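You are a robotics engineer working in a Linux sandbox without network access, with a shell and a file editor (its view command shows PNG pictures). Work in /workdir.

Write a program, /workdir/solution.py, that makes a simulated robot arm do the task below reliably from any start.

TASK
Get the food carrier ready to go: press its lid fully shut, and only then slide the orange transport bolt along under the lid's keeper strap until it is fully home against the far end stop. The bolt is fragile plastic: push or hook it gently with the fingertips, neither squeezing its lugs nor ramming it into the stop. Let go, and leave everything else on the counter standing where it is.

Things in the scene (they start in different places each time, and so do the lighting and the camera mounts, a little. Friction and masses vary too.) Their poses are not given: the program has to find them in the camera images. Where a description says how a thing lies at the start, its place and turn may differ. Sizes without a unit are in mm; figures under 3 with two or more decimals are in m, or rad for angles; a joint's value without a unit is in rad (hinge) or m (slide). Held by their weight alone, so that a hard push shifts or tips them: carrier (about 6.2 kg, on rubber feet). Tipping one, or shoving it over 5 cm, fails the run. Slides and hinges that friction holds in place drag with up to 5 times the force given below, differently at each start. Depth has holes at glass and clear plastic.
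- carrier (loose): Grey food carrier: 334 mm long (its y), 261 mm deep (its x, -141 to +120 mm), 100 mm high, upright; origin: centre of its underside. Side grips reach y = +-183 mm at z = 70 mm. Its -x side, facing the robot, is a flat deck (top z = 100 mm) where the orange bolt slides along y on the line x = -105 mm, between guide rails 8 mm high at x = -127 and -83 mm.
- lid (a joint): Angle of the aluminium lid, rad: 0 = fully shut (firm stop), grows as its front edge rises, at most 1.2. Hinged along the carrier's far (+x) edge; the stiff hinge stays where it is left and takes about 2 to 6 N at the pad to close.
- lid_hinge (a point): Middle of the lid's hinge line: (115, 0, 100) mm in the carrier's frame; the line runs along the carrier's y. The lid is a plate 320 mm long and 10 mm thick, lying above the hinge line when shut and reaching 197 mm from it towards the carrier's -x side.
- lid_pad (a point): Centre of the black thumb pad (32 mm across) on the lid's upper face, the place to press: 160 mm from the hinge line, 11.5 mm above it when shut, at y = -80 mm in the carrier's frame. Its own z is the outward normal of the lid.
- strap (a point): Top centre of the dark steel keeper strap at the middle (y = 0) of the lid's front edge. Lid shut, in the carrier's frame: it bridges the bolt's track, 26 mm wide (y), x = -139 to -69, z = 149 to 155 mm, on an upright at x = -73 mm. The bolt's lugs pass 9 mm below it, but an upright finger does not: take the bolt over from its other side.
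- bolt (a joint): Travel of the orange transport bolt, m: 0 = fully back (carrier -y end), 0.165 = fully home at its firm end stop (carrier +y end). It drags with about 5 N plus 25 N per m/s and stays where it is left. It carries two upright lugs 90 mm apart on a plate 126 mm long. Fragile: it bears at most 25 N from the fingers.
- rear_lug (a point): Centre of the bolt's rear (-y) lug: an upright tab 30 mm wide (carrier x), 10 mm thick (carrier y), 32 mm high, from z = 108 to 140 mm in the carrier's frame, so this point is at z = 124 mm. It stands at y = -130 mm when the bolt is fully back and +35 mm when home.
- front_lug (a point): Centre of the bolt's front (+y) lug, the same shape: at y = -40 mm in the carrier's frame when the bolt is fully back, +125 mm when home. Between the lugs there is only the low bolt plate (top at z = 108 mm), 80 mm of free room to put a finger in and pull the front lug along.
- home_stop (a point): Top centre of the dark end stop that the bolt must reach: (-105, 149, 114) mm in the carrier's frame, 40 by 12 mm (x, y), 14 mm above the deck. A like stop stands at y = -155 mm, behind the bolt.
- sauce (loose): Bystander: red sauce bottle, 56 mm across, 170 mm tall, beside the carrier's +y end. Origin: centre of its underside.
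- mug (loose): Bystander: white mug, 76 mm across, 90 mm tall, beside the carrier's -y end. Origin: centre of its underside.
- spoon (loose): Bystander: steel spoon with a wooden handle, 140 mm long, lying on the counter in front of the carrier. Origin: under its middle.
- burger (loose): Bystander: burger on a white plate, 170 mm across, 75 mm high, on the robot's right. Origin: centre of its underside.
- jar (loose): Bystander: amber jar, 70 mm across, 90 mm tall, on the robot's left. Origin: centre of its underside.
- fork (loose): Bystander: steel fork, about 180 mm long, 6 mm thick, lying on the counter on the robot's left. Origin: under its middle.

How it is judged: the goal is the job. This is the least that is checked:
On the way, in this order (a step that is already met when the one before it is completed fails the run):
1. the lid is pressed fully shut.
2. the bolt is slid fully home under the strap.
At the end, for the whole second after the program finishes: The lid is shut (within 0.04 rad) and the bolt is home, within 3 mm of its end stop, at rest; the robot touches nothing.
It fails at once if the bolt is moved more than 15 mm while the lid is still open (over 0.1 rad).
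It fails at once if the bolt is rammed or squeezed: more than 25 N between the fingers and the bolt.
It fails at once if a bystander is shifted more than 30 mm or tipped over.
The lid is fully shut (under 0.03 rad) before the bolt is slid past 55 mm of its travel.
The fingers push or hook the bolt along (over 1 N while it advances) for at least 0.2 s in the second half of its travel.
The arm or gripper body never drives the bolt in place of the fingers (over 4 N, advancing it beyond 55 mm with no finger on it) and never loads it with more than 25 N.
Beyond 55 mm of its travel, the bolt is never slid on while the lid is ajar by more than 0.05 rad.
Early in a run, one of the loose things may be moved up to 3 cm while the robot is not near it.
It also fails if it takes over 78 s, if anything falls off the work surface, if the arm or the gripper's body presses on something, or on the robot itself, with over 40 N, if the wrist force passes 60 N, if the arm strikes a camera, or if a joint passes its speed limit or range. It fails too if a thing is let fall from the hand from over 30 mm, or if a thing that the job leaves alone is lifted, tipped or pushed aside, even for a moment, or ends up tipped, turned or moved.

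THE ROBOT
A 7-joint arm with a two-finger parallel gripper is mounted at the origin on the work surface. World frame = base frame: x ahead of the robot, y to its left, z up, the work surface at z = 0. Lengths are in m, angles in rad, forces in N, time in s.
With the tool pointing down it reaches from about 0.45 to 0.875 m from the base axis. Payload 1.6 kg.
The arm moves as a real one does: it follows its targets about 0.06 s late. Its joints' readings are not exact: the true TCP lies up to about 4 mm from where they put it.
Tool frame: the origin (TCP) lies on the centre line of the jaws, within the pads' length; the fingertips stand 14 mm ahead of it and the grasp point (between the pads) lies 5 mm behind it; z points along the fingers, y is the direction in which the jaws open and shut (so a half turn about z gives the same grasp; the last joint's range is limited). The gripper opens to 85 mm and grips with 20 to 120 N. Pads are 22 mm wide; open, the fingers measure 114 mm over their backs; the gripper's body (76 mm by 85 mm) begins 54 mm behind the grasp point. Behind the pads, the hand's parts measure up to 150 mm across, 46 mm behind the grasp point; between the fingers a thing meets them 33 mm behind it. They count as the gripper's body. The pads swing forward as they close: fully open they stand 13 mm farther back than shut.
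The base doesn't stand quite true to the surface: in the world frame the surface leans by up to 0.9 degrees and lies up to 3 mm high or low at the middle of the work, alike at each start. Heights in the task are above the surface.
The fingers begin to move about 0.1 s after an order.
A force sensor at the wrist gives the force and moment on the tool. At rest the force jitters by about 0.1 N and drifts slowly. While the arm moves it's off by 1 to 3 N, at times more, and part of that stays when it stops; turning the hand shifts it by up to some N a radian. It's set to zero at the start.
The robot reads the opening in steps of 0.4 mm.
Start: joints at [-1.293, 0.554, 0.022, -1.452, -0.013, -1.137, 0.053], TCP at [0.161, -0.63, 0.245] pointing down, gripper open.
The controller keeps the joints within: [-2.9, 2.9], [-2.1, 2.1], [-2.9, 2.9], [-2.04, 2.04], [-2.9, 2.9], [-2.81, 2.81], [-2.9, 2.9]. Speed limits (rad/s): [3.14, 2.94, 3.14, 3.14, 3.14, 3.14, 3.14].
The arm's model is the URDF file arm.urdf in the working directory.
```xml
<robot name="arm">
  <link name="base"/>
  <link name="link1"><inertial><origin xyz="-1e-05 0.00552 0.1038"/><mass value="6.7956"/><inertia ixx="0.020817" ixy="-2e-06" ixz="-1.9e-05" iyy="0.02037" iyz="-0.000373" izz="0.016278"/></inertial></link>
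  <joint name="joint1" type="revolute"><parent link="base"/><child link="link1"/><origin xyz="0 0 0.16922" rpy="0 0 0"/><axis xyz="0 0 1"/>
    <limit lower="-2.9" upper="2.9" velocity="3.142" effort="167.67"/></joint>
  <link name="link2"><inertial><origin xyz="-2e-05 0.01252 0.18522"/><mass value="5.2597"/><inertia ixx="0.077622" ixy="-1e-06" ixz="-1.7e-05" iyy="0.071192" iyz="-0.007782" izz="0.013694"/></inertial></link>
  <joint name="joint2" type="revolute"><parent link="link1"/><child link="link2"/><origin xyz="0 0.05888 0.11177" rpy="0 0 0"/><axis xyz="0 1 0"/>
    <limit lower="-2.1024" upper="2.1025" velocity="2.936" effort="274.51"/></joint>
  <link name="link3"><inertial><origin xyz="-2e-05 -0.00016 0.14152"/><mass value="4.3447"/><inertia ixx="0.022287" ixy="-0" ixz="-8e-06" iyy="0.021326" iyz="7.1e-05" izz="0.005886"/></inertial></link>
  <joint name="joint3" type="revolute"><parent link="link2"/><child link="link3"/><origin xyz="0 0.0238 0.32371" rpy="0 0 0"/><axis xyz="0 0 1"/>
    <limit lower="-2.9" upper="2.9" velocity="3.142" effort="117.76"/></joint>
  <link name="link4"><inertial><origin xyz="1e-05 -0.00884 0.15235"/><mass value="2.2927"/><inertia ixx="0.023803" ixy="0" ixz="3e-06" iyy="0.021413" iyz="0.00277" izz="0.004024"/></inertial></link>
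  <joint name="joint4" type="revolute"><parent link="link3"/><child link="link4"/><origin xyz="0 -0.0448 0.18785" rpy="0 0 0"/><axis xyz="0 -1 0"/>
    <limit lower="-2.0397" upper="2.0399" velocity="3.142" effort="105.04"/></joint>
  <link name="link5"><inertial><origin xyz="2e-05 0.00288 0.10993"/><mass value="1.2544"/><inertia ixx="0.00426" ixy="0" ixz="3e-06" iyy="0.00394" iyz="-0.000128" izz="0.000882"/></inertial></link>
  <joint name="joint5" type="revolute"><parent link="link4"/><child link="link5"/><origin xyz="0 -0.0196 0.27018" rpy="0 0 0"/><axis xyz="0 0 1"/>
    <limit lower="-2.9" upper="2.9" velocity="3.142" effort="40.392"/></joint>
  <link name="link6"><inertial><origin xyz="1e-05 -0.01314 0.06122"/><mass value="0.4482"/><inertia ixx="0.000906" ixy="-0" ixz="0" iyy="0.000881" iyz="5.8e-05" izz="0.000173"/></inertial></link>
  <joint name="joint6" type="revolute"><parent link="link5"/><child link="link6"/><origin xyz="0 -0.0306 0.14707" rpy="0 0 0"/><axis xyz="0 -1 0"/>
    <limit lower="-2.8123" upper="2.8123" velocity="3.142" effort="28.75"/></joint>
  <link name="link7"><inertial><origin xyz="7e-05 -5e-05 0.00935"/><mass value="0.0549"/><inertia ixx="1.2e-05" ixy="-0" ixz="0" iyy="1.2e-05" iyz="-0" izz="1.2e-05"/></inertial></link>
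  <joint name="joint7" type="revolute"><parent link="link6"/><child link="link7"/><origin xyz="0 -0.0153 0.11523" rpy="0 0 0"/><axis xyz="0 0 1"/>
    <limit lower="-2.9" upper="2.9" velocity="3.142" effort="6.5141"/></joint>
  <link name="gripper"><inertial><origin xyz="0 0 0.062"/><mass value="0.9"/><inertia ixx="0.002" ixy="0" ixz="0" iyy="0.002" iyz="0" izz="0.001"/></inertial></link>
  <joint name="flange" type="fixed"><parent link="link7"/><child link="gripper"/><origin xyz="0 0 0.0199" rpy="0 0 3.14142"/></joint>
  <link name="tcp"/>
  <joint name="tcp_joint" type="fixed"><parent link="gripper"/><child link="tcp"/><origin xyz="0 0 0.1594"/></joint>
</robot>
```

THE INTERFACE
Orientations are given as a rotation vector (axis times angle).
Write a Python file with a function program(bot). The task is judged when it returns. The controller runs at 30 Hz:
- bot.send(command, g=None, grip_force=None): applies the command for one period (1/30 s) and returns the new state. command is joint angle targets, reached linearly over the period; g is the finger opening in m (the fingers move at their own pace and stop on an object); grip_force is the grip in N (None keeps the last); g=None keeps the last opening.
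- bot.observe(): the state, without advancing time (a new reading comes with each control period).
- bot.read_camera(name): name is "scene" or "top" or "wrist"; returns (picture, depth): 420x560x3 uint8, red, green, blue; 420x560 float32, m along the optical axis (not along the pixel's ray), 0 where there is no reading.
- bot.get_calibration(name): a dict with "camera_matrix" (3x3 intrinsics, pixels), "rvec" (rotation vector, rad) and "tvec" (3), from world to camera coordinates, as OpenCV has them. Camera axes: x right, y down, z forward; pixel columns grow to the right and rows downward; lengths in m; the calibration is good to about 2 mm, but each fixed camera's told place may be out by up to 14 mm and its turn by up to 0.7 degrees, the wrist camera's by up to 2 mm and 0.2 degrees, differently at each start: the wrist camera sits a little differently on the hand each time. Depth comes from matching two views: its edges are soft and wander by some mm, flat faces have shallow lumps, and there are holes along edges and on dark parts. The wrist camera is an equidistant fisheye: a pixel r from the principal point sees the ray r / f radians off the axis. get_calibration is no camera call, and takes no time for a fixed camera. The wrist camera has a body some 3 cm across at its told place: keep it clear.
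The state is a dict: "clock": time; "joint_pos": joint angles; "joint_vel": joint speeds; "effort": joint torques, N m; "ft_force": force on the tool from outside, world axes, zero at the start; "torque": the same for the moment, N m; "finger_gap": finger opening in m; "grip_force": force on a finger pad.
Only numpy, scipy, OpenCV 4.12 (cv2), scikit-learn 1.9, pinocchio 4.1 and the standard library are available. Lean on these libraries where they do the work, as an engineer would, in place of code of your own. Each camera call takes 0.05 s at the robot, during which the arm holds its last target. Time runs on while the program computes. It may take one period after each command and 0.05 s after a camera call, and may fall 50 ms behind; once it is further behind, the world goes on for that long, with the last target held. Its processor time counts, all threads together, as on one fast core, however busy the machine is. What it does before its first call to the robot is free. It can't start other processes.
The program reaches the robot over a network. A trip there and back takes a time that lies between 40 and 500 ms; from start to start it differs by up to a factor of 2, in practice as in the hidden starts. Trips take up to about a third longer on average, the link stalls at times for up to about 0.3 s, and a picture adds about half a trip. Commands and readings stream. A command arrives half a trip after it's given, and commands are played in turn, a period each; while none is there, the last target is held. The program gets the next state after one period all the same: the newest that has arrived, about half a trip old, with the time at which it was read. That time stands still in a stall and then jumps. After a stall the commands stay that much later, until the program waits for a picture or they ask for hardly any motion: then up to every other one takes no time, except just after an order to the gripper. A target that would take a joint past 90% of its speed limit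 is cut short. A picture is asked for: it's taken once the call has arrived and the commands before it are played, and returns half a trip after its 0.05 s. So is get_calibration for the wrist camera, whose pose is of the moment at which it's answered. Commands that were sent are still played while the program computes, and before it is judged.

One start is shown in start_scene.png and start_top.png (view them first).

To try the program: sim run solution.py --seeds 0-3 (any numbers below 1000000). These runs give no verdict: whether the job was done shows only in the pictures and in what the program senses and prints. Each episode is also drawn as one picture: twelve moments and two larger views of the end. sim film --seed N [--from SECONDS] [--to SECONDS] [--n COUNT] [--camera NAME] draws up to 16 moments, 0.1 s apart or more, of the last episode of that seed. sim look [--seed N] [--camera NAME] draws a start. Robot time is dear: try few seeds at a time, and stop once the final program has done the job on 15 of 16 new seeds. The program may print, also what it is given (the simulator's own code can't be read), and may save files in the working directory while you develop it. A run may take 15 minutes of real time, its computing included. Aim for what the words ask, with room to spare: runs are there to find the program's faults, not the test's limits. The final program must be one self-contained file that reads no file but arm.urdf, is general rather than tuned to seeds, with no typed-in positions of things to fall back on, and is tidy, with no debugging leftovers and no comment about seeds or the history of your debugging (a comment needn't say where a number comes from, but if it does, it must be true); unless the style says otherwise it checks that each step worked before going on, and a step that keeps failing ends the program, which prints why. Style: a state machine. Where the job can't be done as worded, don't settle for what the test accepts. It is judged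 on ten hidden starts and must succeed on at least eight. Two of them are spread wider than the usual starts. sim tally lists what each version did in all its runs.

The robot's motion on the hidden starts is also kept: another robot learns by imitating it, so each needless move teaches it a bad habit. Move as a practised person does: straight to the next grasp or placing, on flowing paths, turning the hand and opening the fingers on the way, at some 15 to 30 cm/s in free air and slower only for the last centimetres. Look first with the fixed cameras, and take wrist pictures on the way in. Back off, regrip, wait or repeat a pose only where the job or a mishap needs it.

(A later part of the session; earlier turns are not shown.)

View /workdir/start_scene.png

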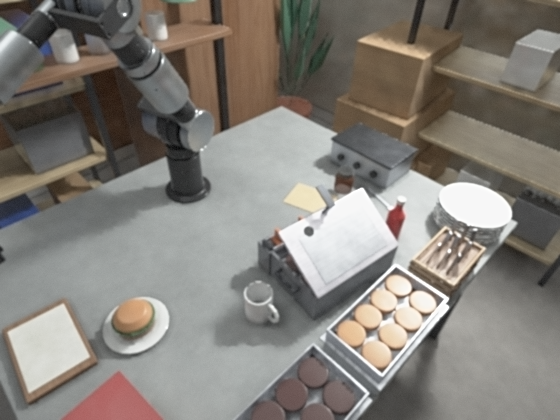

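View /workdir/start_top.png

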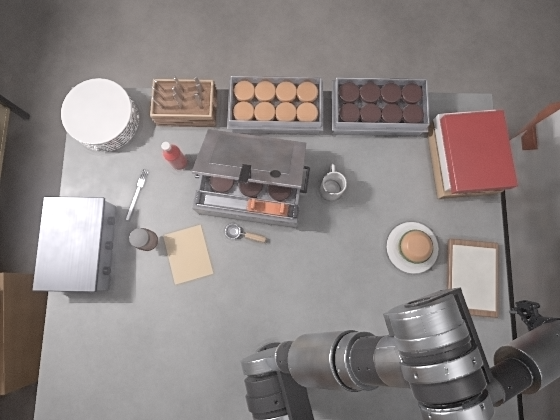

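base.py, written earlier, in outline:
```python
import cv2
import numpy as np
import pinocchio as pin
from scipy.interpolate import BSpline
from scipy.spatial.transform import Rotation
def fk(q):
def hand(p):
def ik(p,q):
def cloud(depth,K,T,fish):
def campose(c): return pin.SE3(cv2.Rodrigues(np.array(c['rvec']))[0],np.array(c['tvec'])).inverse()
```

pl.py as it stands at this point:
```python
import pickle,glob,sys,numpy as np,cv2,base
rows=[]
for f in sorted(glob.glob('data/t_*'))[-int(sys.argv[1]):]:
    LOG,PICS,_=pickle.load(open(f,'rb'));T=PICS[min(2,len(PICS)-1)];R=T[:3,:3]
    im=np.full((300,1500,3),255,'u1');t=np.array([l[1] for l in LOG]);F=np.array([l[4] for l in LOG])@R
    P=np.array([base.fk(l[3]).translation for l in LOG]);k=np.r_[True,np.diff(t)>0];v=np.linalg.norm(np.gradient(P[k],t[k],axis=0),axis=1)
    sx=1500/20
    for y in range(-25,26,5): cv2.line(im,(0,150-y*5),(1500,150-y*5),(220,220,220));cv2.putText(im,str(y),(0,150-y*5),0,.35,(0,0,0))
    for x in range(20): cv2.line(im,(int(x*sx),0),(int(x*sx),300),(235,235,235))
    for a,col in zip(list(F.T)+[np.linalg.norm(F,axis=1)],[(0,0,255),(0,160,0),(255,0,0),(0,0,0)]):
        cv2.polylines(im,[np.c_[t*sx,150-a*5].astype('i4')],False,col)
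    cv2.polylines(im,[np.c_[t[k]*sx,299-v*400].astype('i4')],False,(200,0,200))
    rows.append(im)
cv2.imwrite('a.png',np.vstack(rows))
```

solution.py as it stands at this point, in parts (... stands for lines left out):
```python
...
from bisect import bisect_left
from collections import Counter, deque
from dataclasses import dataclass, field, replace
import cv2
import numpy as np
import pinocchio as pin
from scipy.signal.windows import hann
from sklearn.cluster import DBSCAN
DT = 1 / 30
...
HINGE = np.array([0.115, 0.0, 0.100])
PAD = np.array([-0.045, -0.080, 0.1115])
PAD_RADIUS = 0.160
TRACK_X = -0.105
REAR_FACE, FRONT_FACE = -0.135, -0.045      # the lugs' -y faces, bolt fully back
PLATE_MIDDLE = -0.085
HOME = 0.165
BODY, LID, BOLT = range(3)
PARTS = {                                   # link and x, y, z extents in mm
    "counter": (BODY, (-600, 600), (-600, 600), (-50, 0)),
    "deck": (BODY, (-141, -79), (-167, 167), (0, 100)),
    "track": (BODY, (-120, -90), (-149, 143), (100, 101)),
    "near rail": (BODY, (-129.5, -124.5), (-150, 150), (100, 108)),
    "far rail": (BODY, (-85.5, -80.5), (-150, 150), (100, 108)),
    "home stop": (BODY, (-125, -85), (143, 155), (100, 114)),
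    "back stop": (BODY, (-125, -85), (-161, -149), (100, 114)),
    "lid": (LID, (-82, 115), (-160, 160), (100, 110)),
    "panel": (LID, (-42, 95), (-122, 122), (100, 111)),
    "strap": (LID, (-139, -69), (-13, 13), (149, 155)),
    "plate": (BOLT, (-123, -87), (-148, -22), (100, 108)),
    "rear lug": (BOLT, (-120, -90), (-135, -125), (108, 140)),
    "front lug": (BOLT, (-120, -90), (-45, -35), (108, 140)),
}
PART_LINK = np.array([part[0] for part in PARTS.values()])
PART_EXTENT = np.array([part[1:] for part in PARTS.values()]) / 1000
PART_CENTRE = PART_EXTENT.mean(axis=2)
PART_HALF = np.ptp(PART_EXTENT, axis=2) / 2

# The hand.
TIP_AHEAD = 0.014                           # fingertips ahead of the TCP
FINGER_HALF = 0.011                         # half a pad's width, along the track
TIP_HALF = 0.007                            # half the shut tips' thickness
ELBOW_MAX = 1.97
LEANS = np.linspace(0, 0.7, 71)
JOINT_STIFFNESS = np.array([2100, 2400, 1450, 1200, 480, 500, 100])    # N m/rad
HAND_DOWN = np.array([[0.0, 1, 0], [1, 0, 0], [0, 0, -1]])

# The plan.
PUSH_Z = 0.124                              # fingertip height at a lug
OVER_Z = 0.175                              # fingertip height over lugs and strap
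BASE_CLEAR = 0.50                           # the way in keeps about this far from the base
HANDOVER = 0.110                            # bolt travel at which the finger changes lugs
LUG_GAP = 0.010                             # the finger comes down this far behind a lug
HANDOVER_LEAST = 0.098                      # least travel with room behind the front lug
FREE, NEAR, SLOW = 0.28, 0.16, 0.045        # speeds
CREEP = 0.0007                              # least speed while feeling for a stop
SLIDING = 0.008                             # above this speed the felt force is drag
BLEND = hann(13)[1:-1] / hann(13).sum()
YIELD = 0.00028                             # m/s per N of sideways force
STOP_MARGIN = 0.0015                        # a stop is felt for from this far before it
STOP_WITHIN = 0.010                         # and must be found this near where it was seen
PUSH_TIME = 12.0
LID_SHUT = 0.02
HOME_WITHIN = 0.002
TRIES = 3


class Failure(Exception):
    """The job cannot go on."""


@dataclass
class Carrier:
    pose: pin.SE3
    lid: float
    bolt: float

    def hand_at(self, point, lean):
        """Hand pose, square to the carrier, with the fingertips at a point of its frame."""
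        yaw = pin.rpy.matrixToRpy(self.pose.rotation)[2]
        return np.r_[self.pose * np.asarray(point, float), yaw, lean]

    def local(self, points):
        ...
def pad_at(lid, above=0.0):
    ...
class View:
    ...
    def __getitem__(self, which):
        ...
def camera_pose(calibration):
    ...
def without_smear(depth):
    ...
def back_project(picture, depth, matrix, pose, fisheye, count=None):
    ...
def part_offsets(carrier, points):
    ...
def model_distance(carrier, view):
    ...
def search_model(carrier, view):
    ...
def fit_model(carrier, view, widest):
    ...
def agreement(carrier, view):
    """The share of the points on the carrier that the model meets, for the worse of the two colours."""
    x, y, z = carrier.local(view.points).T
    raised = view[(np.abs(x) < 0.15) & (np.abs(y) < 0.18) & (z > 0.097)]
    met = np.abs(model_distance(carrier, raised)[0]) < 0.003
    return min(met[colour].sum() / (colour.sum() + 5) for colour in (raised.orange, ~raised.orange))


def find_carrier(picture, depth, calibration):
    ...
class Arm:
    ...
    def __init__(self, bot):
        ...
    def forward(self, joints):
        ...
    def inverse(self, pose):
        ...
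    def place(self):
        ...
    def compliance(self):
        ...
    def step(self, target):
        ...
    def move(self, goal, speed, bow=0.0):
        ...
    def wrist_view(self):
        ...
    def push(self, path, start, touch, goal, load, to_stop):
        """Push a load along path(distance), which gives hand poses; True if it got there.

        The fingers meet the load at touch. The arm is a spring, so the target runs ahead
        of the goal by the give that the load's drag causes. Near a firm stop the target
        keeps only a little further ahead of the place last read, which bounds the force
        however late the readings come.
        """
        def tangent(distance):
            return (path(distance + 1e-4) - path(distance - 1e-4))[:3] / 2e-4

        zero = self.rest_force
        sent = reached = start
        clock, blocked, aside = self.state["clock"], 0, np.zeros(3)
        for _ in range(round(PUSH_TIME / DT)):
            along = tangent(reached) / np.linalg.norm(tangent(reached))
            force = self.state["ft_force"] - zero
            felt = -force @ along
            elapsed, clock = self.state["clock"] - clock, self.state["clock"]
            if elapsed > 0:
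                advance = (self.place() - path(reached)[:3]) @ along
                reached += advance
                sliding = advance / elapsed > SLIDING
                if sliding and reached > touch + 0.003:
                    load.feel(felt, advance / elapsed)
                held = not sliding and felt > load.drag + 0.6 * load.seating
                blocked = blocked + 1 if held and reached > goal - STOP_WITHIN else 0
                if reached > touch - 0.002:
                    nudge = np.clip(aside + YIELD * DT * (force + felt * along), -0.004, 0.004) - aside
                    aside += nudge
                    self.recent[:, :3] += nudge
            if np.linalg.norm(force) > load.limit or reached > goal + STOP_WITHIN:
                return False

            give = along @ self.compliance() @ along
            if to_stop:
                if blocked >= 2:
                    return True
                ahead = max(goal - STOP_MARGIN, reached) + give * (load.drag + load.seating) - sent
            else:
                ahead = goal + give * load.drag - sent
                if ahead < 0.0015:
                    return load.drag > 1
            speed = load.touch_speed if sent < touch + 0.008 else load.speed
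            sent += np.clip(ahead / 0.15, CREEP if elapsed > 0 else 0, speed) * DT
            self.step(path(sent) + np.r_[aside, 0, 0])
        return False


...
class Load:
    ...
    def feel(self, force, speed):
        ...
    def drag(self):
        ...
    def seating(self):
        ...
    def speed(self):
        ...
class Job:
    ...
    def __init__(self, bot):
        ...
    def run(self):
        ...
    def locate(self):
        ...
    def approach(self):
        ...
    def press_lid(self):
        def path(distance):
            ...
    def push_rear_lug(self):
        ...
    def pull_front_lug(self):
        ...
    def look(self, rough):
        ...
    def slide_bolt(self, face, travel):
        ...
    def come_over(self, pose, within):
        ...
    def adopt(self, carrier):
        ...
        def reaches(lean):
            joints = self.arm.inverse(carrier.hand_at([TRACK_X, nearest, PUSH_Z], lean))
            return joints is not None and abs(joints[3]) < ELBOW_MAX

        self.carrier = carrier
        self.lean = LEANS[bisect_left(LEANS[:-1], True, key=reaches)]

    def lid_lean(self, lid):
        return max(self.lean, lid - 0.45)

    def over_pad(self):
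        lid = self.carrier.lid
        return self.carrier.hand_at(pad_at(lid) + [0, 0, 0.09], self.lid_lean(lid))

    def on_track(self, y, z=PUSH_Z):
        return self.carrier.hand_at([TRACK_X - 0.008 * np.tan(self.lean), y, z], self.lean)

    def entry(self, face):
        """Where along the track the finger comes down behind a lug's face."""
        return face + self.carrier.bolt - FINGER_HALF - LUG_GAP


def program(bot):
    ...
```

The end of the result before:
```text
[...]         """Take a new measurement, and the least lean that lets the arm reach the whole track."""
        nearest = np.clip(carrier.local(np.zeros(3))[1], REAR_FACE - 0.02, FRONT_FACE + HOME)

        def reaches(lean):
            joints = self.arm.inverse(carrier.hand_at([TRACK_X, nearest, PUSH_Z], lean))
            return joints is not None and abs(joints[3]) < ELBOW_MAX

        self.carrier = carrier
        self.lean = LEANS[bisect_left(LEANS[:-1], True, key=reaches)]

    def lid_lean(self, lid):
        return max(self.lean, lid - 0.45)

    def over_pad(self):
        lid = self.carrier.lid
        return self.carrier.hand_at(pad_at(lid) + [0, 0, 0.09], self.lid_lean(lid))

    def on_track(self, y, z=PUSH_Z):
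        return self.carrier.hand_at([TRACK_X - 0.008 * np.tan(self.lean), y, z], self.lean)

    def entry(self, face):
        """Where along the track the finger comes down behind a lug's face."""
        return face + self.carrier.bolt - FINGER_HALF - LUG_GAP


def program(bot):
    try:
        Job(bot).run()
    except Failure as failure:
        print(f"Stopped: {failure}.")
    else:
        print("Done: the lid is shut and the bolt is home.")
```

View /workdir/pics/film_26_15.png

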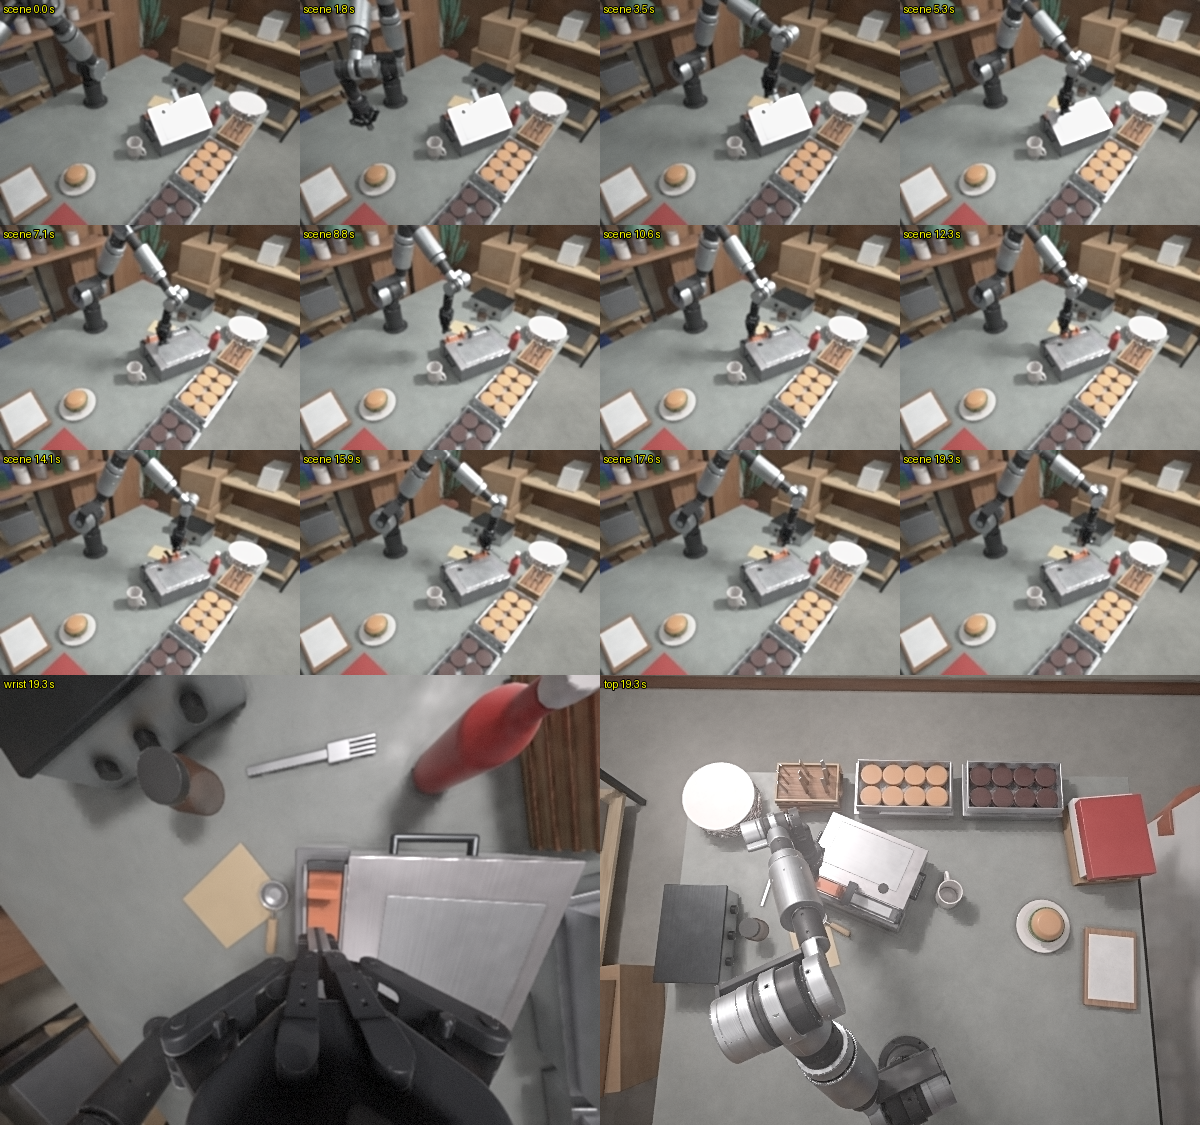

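```bash
cd /workdir; python3 - <<'E'
s=open('solution.py').read()
s=s.replace("""keeps only a little further ahead of the place last read, which bounds the force
        however late the readings come.""","""keeps only a little further ahead of the place last read, so that late readings
        add little force. All along, the hand yields to sideways forces.""")
s=s.replace("        zero = self.rest_force\n","").replace('self.state["ft_force"] - zero','self.state["ft_force"] - self.rest_force')
s=s.replace("""            along = tangent(reached) / np.linalg.norm(tangent(reached))
""","""            along = (path(reached + 1e-4) - path(reached - 1e-4))[:3]
            along /= np.linalg.norm(along)
""").replace("""        def tangent(distance):
            return (path(distance + 1e-4) - path(distance - 1e-4))[:3] / 2e-4

""","")
s=s.replace("""HANDOVER = 0.110                            # bolt travel at which the finger changes lugs
LUG_GAP = 0.010                             # the finger comes down this far behind a lug
""","""LUG_GAP = 0.010                             # the finger comes down this far behind a lug
HANDOVER = 0.110                            # bolt travel at which the finger changes lugs
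""")
s=s.replace("ELBOW_MAX = 1.97\nLEANS = np.linspace(0, 0.7, 71)\n","ELBOW_MAX = 1.97                            # near the base, the wrist leans to keep below this\nLEANS = np.linspace(0, 0.7, 71)\n")
s=s.replace('''    def lid_lean(self, lid):
''','''    def lid_lean(self, lid):
        """The hand leans with a steep lid, to keep clear of its edge and the strap."""
''').replace('''    def on_track(self, y, z=PUSH_Z):
''','''    def on_track(self, y, z=PUSH_Z):
        """Hand pose that centres the leaning pads on the lugs."""
''')
s=s.replace('''    def hand_at''','''    def hand_at''').replace('''class Carrier:
    pose''','''class Carrier:
    """The carrier's pose in the world, its lid's angle and its bolt's travel."""
    pose''')
open('solution.py','w').write(s)
E
cat > v10.py <<'E'
from solution import *
import pickle,glob
for f in sorted(glob.glob('data/t_*')):
    LOG,PICS,V=pickle.load(open(f,'rb'));out=[]
    for i,(P,O,eye,a,b,R) in enumerate(V[:3]):
        c=Carrier(pin.SE3(b[0]),b[1],b[2]);v=View(P,O,eye);x,y,z=c.local(P).T;m=(abs(x)<.15)&(abs(y)<.18)&(z>.097);r=v[m];met=abs(model_distance(c,r)[0])<.003
        bad=c.local(r.points[r.orange&~met])
        s='o %.2f g %.2f'%(met[r.orange].mean(),met[~r.orange].mean())
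        if i==1 and met[r.orange].mean()<.96: s+=str(np.percentile(bad,[10,50,90],axis=0).round(3).tolist())
        if i:
            T=pin.SE3(R[3]);import base;Q=c.local(base.cloud(R[1],R[2],T,True));h=cv2.cvtColor(R[0],cv2.COLOR_RGB2HSV);ok=R[1]>0
            b_=ok&(abs(Q[...,0]+.105)<.012)&(abs(Q[...,1]+.085-c.bolt)<.055)&(abs(Q[...,2]-.122)<.02);g=ok&(abs(Q[...,0]+.0)<.06)&(abs(Q[...,1])<.14)&(Q[...,2]>.105)&(Q[...,2]<.13)
            s+=' bolt S%s H%s grey S%d'%(np.percentile(h[b_][:,1],[2,50]).astype(int),np.percentile(h[b_][:,0],[2,98]).astype(int),np.percentile(h[g][:,1],99) if g.any() else -1)
        out.append(s)
    print(' | '.join(out))
E
python3 v10.py
cat solution.py dbg.py > t2.py; echo 'LEANS=np.array([.7,.7])' >> t2.py; sim run t2.py --seeds 11 | grep -v '  share'
cat solution.py dbg.py > t3.py; cat >> t3.py <<'E'
class Late:
    def __init__(s,b): s.b=b;s.h=deque(maxlen=13)
    def __getattr__(s,n): return getattr(s.b,n)
    def read_camera(s,n): s.h.clear();return s.b.read_camera(n)
    def send(s,*a,**k): s.h.append(s.b.send(*a,**k));return s.h[0]
_p2=program
def program(bot): _p2(Late(bot))
E
sim run t3.py --seeds 16 | grep -v '  share'
cat solution.py dbg.py > t4.py; cat >> t4.py <<'E'
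_pp=Arm.push;N=Counter()
def push(self,path,start,touch,goal,load,to_stop):
    k=(load.limit,to_stop);N[k]+=1
    if N[k]==1: _pp(self,path,start,touch,goal-(.03 if not to_stop else .008),load,False);return True
    return _pp(self,path,start,touch,goal,load,to_stop)
Arm.push=push
E
sim run t4.py --seeds 17 | grep -v '  share'; python3 pl.py 3
```

View /workdir/a.png

```text
o 0.78 g 0.85 | o 0.99 g 1.00 bolt S[112 134] H[ 9 11] grey S-1 | o 0.99 g 1.00 bolt S[120 134] H[ 9 10] grey S6
o 0.74 g 0.87 | o 0.99 g 1.00 bolt S[105 115] H[8 9] grey S-1 | o 0.99 g 1.00 bolt S[127 137] H[8 9] grey S16
o 0.77 g 0.88 | o 0.98 g 1.00 bolt S[111 128] H[ 9 10] grey S-1 | o 0.99 g 1.00 bolt S[124 131] H[ 9 10] grey S16
o 0.77 g 0.88 | o 0.91 g 1.00[[-0.031, -0.039, 0.213], [-0.01, -0.033, 0.218], [-0.005, -0.011, 0.295]] bolt S[110 130] H[ 9 10] grey S-1 | o 1.00 g 0.99 bolt S[120 139] H[ 9 10] grey S12
o 0.76 g 0.86 | o 0.98 g 1.00 bolt S[111 131] H[8 9] grey S-1 | o 0.99 g 1.00 bolt S[126 135] H[8 9] grey S15
o 0.72 g 0.84 | o 0.99 g 1.00 bolt S[120 142] H[7 8] grey S-1 | o 0.99 g 1.00 bolt S[118 140] H[7 8] grey S9
o 0.71 g 0.83 | o 0.99 g 1.00 bolt S[114 128] H[ 8 10] grey S-1 | o 0.99 g 1.00 bolt S[129 137] H[ 8 10] grey S10
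o 0.79 g 0.87 | o 0.99 g 1.00 bolt S[118 135] H[8 9] grey S-1 | o 0.99 g 1.00 bolt S[118 137] H[7 9] grey S9
o 0.75 g 0.85 | o 0.99 g 1.00 bolt S[118 134] H[ 9 10] grey S-1 | o 0.99 g 1.00 bolt S[129 137] H[ 9 10] grey S7
o 0.76 g 0.84 | o 0.97 g 1.00 bolt S[116 129] H[7 8] grey S-1 | o 0.98 g 1.00 bolt S[121 129] H[6 8] grey S10
seed 11: ran (18.4 s, 0.77 s of it while the program computed)
  peaks (forces smoothed over 0.04 s; joint_speed as a share of its limit): {'wrist_N': 18.35, 'joint_speed': 0.26}
  printed:
    t=0.0 xyz 558.7 38.9 0.4 rpy 0.04 -0.02 -28.78 lid 0.405 bolt 30.7 lean 0.70
    t=3.4 xyz 576.5 35.1 2.2 rpy 0.64 -0.64 -28.90 lid 0.409 bolt 28.3 lean 0.70
      lid True drag 3.9 maxF 14.1 took 2.0 end-goal 2.3 mm
    t=7.5 xyz 574.7 35.0 0.7 rpy 0.34 -0.49 -28.88 lid -0.001 bolt 27.7 lean 0.70
      push True drag 12.0 maxF 14.4 took 2.0 end-goal -10.0 mm
    t=12.1 xyz 576.6 35.7 1.3 rpy 0.42 -0.61 -28.84 lid -0.000 bolt 104.0 lean 0.70
      pull True drag 11.9 maxF 15.0 took 3.1 end-goal 2.5 mm
    t=17.0 xyz 574.7 35.2 -1.1 rpy 0.19 -0.40 -29.12 lid 0.000 bolt 165.0 lean 0.70
    Done: the lid is shut and the bolt is home.
seed 11 drawn, picture: /workdir/pics/film_27_11.png
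1 run
seed 16: ran (20.32 s, 0.63 s of it while the program computed)
  peaks (forces smoothed over 0.04 s; joint_speed as a share of its limit): {'wrist_N': 22.67, 'joint_speed': 0.32}
  printed:
    t=0.0 xyz 567.7 -116.8 1.0 rpy 0.21 -0.07 7.40 lid 0.597 bolt 0.5 lean 0.18
    t=3.0 xyz 578.3 -110.4 3.5 rpy 0.06 -0.42 7.79 lid 0.600 bolt 1.4 lean 0.15
      lid True drag 3.7 maxF 12.4 took 2.3 end-goal 2.9 mm
    t=7.5 xyz 578.3 -108.9 3.9 rpy -0.03 -0.38 7.40 lid 0.002 bolt 0.9 lean 0.14
      push True drag 12.2 maxF 15.3 took 2.5 end-goal -43.7 mm
    t=12.5 xyz 580.7 -107.6 3.8 rpy -0.14 -0.37 8.19 lid 0.000 bolt 105.6 lean 0.14
      pull True drag 12.0 maxF 15.1 took 4.6 end-goal 3.4 mm
    t=18.9 xyz 579.3 -108.1 2.9 rpy -0.11 -0.30 7.62 lid 0.000 bolt 165.9 lean 0.14
    Done: the lid is shut and the bolt is home.
seed 16 drawn, picture: /workdir/pics/film_28_16.png
1 run
seed 17: ran (23.43 s, 1.07 s of it while the program computed)
  peaks (forces smoothed over 0.04 s; joint_speed as a share of its limit): {'wrist_N': 18.43, 'joint_speed': 0.26}
  printed:
    t=0.0 xyz 569.9 -3.3 1.2 rpy 0.04 -0.26 1.08 lid 0.437 bolt 10.9 lean 0.12
    t=3.3 xyz 585.8 -16.4 4.5 rpy 0.08 -0.46 1.44 lid 0.436 bolt 11.7 lean 0.07
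      lid True drag 4.6 maxF 6.3 took 1.0 end-goal -12.3 mm
    t=6.6 xyz 584.5 -15.5 3.8 rpy 0.00 -0.29 1.45 lid 0.083 bolt 11.4 lean 0.07
      lid True drag 3.7 maxF 15.6 took 1.4 end-goal 3.4 mm
    t=10.8 xyz 584.9 -15.2 4.0 rpy -0.03 -0.37 1.41 lid 0.000 bolt 11.5 lean 0.07
      push True drag 12.4 maxF 14.6 took 1.8 end-goal -10.7 mm
    t=15.4 xyz 586.5 -16.1 4.7 rpy -0.04 -0.45 1.26 lid -0.000 bolt 99.8 lean 0.06
      push True drag 11.8 maxF 13.9 took 1.6 end-goal -11.7 mm
    t=18.7 xyz 585.8 -16.1 3.8 rpy -0.06 -0.32 1.04 lid 0.001 bolt 154.9 lean 0.07
      pull True drag 12.3 maxF 15.0 took 1.4 end-goal 0.6 mm
    t=22.0 xyz 585.1 -16.2 3.0 rpy -0.10 -0.22 1.12 lid 0.001 bolt 165.9 lean 0.07
    Done: the lid is shut and the bolt is home.
seed 17 drawn, picture: /workdir/pics/film_29_17.png
1 run
```

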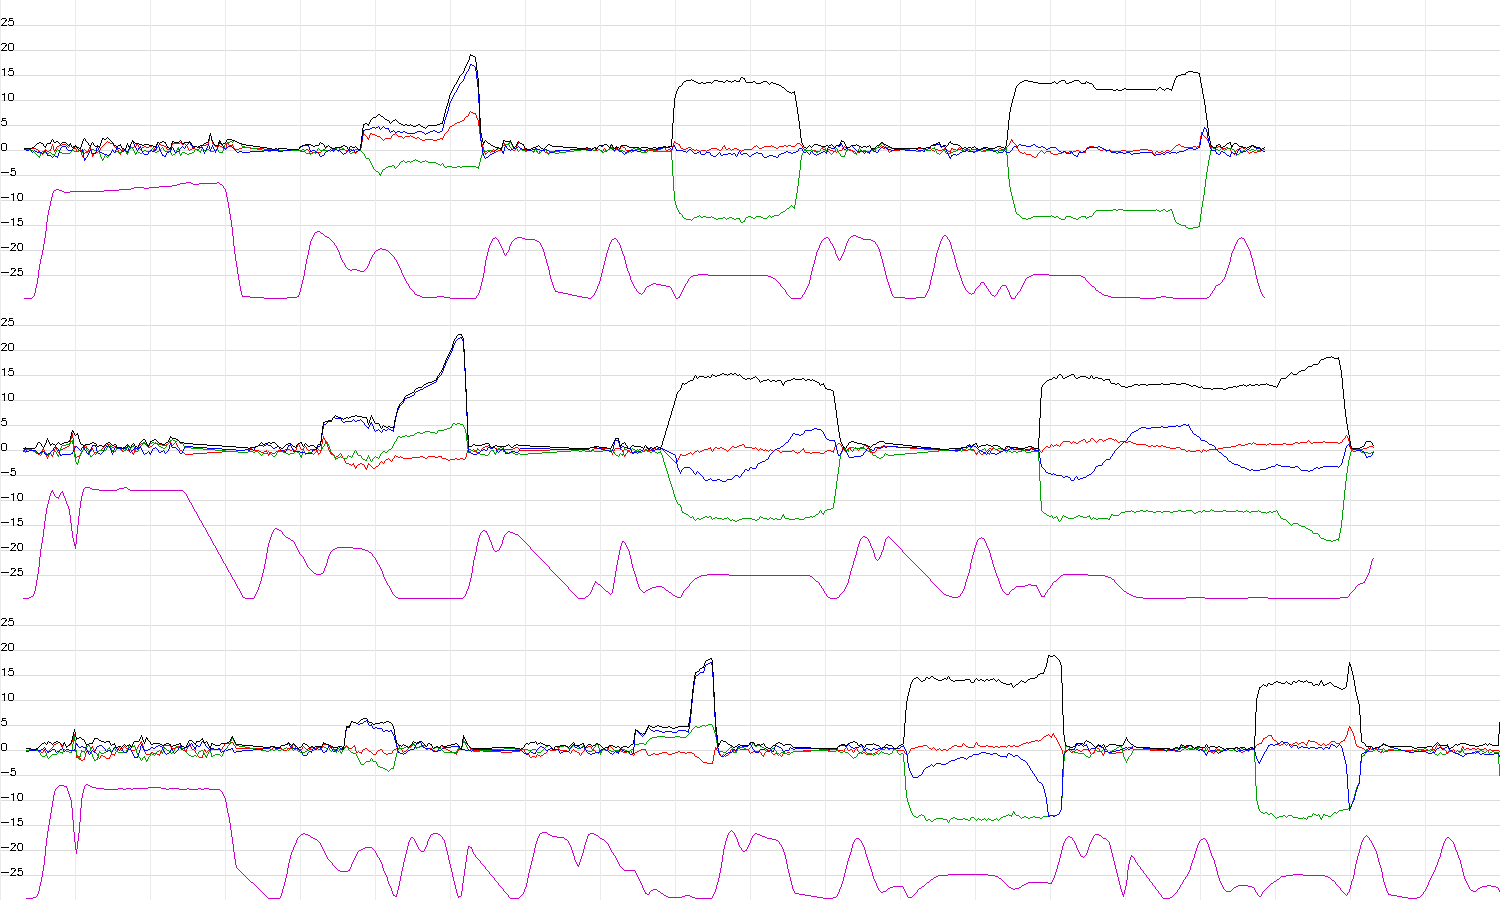

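```bash
cd /workdir; python3 - <<'E'
s=open('solution.py').read()
s=s.replace("""    raised = view[(np.abs(x) < 0.15) & (np.abs(y) < 0.18) & (z > 0.097)]
""","""    reflection = view.orange & ((x > -0.07) | (z > 0.15))
    raised = view[(np.abs(x) < 0.15) & (np.abs(y) < 0.18) & (z > 0.097) & ~reflection]
""")
open('solution.py','w').write(s)
E
sim run solution.py --seeds 1000-1007
```

```text
seed 1000: ran (18.02 s, 0.83 s of it while the program computed)
  peaks (forces smoothed over 0.04 s; joint_speed as a share of its limit): {'wrist_N': 13.82, 'joint_speed': 0.27}
  printed:
    Done: the lid is shut and the bolt is home.
seed 1001: ran (17.88 s, 0.92 s of it while the program computed)
  peaks (forces smoothed over 0.04 s; joint_speed as a share of its limit): {'wrist_N': 18.99, 'joint_speed': 0.34}
  printed:
    Done: the lid is shut and the bolt is home.
seed 1002: ran (18.02 s, 0.92 s of it while the program computed)
  peaks (forces smoothed over 0.04 s; joint_speed as a share of its limit): {'wrist_N': 15.0, 'joint_speed': 0.27}
  printed:
    Done: the lid is shut and the bolt is home.
seed 1003: ran (18.3 s, 0.85 s of it while the program computed)
  peaks (forces smoothed over 0.04 s; joint_speed as a share of its limit): {'wrist_N': 17.58, 'joint_speed': 0.31}
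  printed:
    Done: the lid is shut and the bolt is home.
seed 1004: ran (18.06 s, 0.72 s of it while the program computed)
  peaks (forces smoothed over 0.04 s; joint_speed as a share of its limit): {'wrist_N': 18.88, 'joint_speed': 0.33}
  printed:
    Done: the lid is shut and the bolt is home.
seed 1005: ran (17.47 s, 0.73 s of it while the program computed)
  peaks (forces smoothed over 0.04 s; joint_speed as a share of its limit): {'wrist_N': 15.86, 'joint_speed': 0.28}
  printed:
    Done: the lid is shut and the bolt is home.
seed 1006: ran (17.55 s, 0.78 s of it while the program computed)
  peaks (forces smoothed over 0.04 s; joint_speed as a share of its limit): {'wrist_N': 19.04, 'joint_speed': 0.24}
  printed:
    Done: the lid is shut and the bolt is home.
seed 1007: ran (17.63 s, 0.74 s of it while the program computed)
  peaks (forces smoothed over 0.04 s; joint_speed as a share of its limit): {'wrist_N': 19.08, 'joint_speed': 0.26}
  printed:
    Done: the lid is shut and the bolt is home.
seed 1000 drawn, picture: /workdir/pics/film_37_1000.png
seed 1001 drawn, picture: /workdir/pics/film_37_1001.png
seed 1002 drawn, picture: /workdir/pics/film_37_1002.png
seed 1003 drawn, picture: /workdir/pics/film_37_1003.png
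seed 1004 drawn, picture: /workdir/pics/film_37_1004.png
seed 1005 drawn, picture: /workdir/pics/film_37_1005.png
seed 1006 drawn, picture: /workdir/pics/film_37_1006.png
seed 1007 drawn, picture: /workdir/pics/film_37_1007.png
8 run
```

```bash
cd /workdir; sim run solution.py --seeds 1008-1015 | grep -v drawn; python3 - <<'E'
import cv2,glob,numpy as np
W=[];S=[]
for s in range(1000,1016):
    im=cv2.imread(glob.glob(f'pics/film_*_{s}.png')[0]);w=im[675:1000,150:560].copy();cv2.putText(w,str(s),(5,320),0,.7,(0,255,255),2);W.append(w)
    a=im[:225,:300];b=im[450:675,900:];S.append(np.hstack([a[60:,20:],b[60:,20:]]))
g=lambda L:np.vstack([np.hstack(L[i:i+4]) for i in range(0,16,4)])
cv2.imwrite('a.png',g(W));cv2.imwrite('w.png',g(S))
E
sim tally
```

View /workdir/a.png

View /workdir/w.png

```text
seed 1008: ran (17.8 s, 0.72 s of it while the program computed)
  peaks (forces smoothed over 0.04 s; joint_speed as a share of its limit): {'wrist_N': 17.95, 'joint_speed': 0.27}
  printed:
    Done: the lid is shut and the bolt is home.
seed 1009: ran (18.68 s, 0.79 s of it while the program computed)
  peaks (forces smoothed over 0.04 s; joint_speed as a share of its limit): {'wrist_N': 21.4, 'joint_speed': 0.31}
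  printed:
    Done: the lid is shut and the bolt is home.
seed 1010: ran (17.84 s, 0.76 s of it while the program computed)
  peaks (forces smoothed over 0.04 s; joint_speed as a share of its limit): {'wrist_N': 29.48, 'joint_speed': 0.35}
  printed:
    Done: the lid is shut and the bolt is home.
seed 1011: ran (17.94 s, 0.73 s of it while the program computed)
  peaks (forces smoothed over 0.04 s; joint_speed as a share of its limit): {'wrist_N': 21.27, 'joint_speed': 0.24}
  printed:
    Done: the lid is shut and the bolt is home.
seed 1012: ran (18.27 s, 0.66 s of it while the program computed)
  peaks (forces smoothed over 0.04 s; joint_speed as a share of its limit): {'wrist_N': 16.88, 'joint_speed': 0.29}
  printed:
    Done: the lid is shut and the bolt is home.
seed 1013: ran (18.3 s, 0.77 s of it while the program computed)
  peaks (forces smoothed over 0.04 s; joint_speed as a share of its limit): {'wrist_N': 15.9, 'joint_speed': 0.28}
  printed:
    Done: the lid is shut and the bolt is home.
seed 1014: ran (19.08 s, 0.65 s of it while the program computed)
  peaks (forces smoothed over 0.04 s; joint_speed as a share of its limit): {'wrist_N': 18.33, 'joint_speed': 0.25}
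  printed:
    Done: the lid is shut and the bolt is home.
seed 1015: ran (18.43 s, 0.72 s of it while the program computed)
  peaks (forces smoothed over 0.04 s; joint_speed as a share of its limit): {'wrist_N': 19.35, 'joint_speed': 0.28}
  printed:
    Done: the lid is shut and the bolt is home.
8 run
version 1, grab.py: 8 runs, on seeds 0-7; peak wrist force 0 N, highest fall 0 mm, largest shift of a thing to be left alone 0 mm
version 2, t1.py: 2 runs, on seeds 4-5; peak wrist force 2 N, highest fall 0 mm, largest shift of a thing to be left alone 0 mm
version 3, t2.py: 2 runs, on seeds 4-5; peak wrist force 19 N, highest fall 0 mm, largest shift of a thing to be left alone 0 mm
version 4, t2.py: 4 runs, on seeds 4-7; peak wrist force 18 N, highest fall 0 mm, largest shift of a thing to be left alone 0 mm
version 5, t2.py: 6 runs, on seeds 6-11; peak wrist force 22 N, highest fall 0 mm, largest shift of a thing to be left alone 0 mm
version 6, t2.py: 4 runs, on seeds 12-15; peak wrist force 27 N, highest fall 0 mm, largest shift of a thing to be left alone 0 mm
version 7, t2.py: 1 runs, on seeds 11; peak wrist force 18 N, highest fall 0 mm, largest shift of a thing to be left alone 0 mm
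version 8, t3.py: 1 runs, on seeds 16; peak wrist force 23 N, highest fall 0 mm, largest shift of a thing to be left alone 0 mm
version 9, t4.py: 1 runs, on seeds 17; peak wrist force 18 N, highest fall 0 mm, largest shift of a thing to be left alone 0 mm
version 10, solution.py as it stands: 16 runs, on seeds 1000-1015; peak wrist force 30 N, highest fall 0 mm, largest shift of a thing to be left alone 0 mm
```

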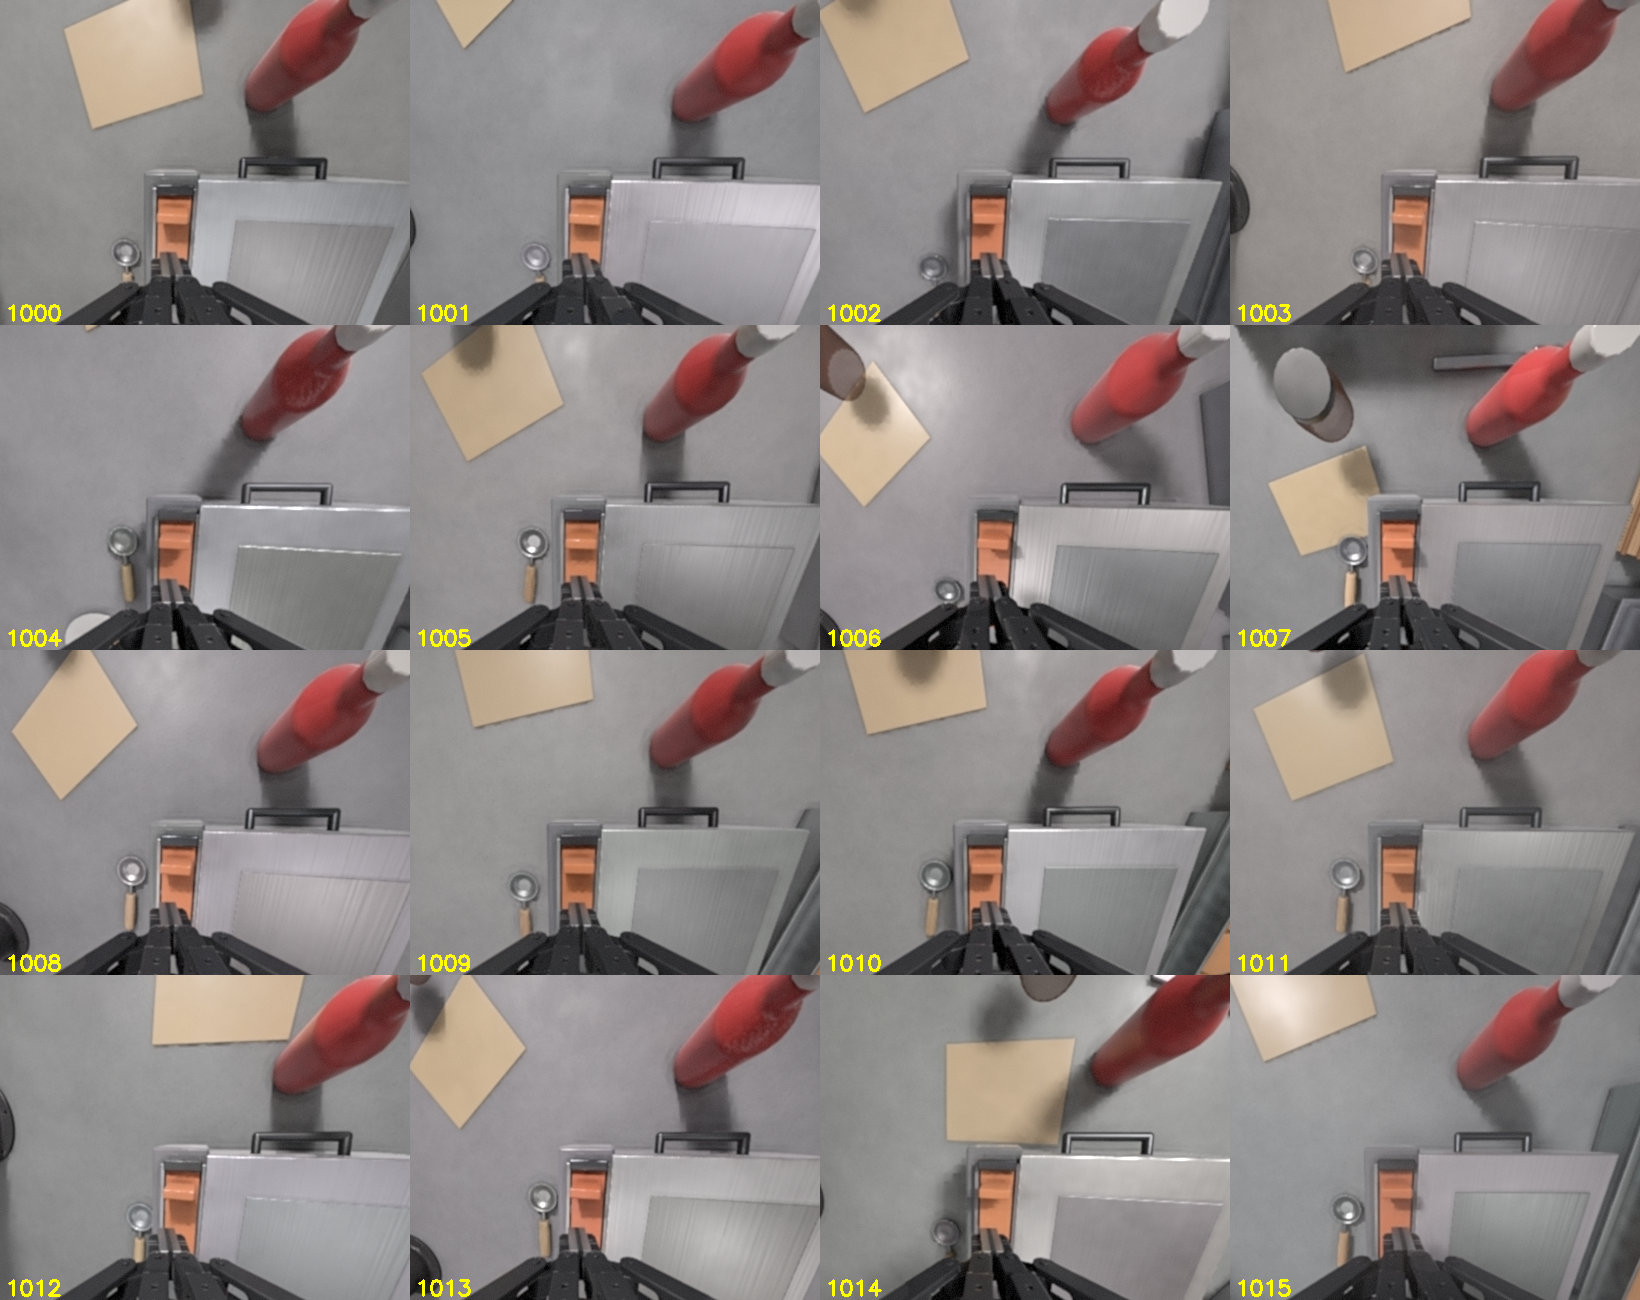

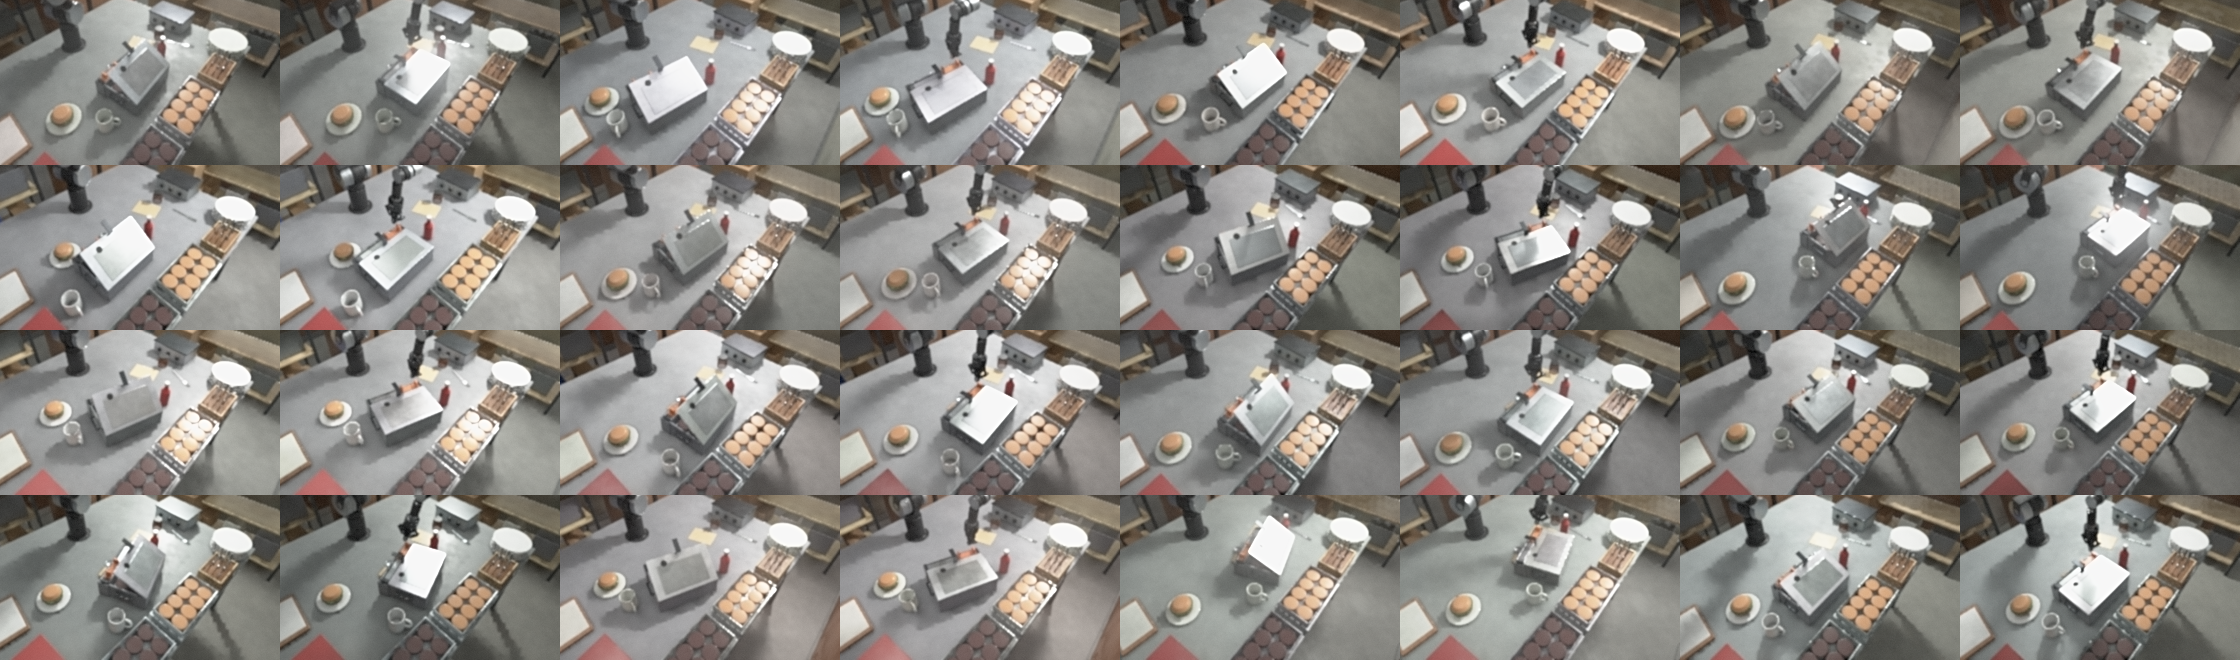

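```bash
cd /workdir; cat solution.py dbg.py > t2.py; sim run t2.py --seeds 1010 | grep -v '  share'; python3 pl.py 1
```

View /workdir/a.png

```text
seed 1010: ran (17.84 s, 0.76 s of it while the program computed)
  peaks (forces smoothed over 0.04 s; joint_speed as a share of its limit): {'wrist_N': 29.48, 'joint_speed': 0.35}
  printed:
    t=0.0 xyz 597.0 -29.0 0.9 rpy 0.09 0.06 7.49 lid 0.689 bolt 19.6 lean 0.06
    t=3.3 xyz 606.9 -33.6 1.1 rpy 0.30 -0.52 8.24 lid 0.692 bolt 22.6 lean 0.04
      lid True drag 4.2 maxF 28.7 took 1.6 end-goal 0.3 mm
    t=7.1 xyz 606.4 -33.0 0.9 rpy 0.06 -0.35 8.10 lid -0.000 bolt 22.7 lean 0.04
      push True drag 11.9 maxF 14.6 took 2.1 end-goal -10.4 mm
    t=11.6 xyz 607.4 -33.9 1.1 rpy 0.00 -0.37 7.72 lid -0.001 bolt 106.7 lean 0.03
      pull True drag 11.6 maxF 14.2 took 3.0 end-goal 2.1 mm
    t=16.4 xyz 606.9 -32.9 -0.4 rpy -0.03 -0.18 7.95 lid 0.001 bolt 165.4 lean 0.03
    Done: the lid is shut and the bolt is home.
seed 1010 drawn, picture: /workdir/pics/film_46_1010.png
1 run
```

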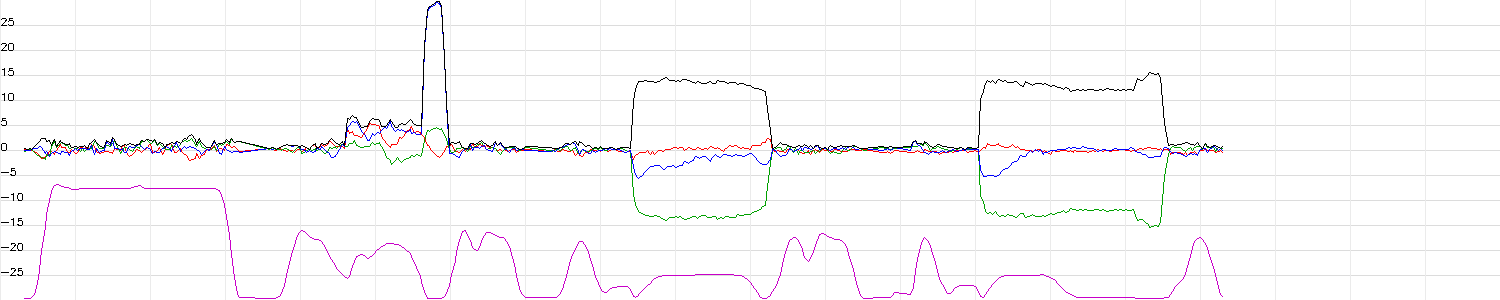

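```bash
cd /workdir; rm -rf data __pycache__ a.png w.png an.py base.py chk.py dbg.py fit.py grab.py pl.py t[1-4].py v.py v[0-9]*.py; ls; sim tally | grep solution.py
```

```text
arm.urdf
pics
solution.py
start_scene.png
start_top.png
version 10, solution.py as it stands: 16 runs, on seeds 1000-1015; peak wrist force 30 N, highest fall 0 mm, largest shift of a thing to be left alone 0 mm
```

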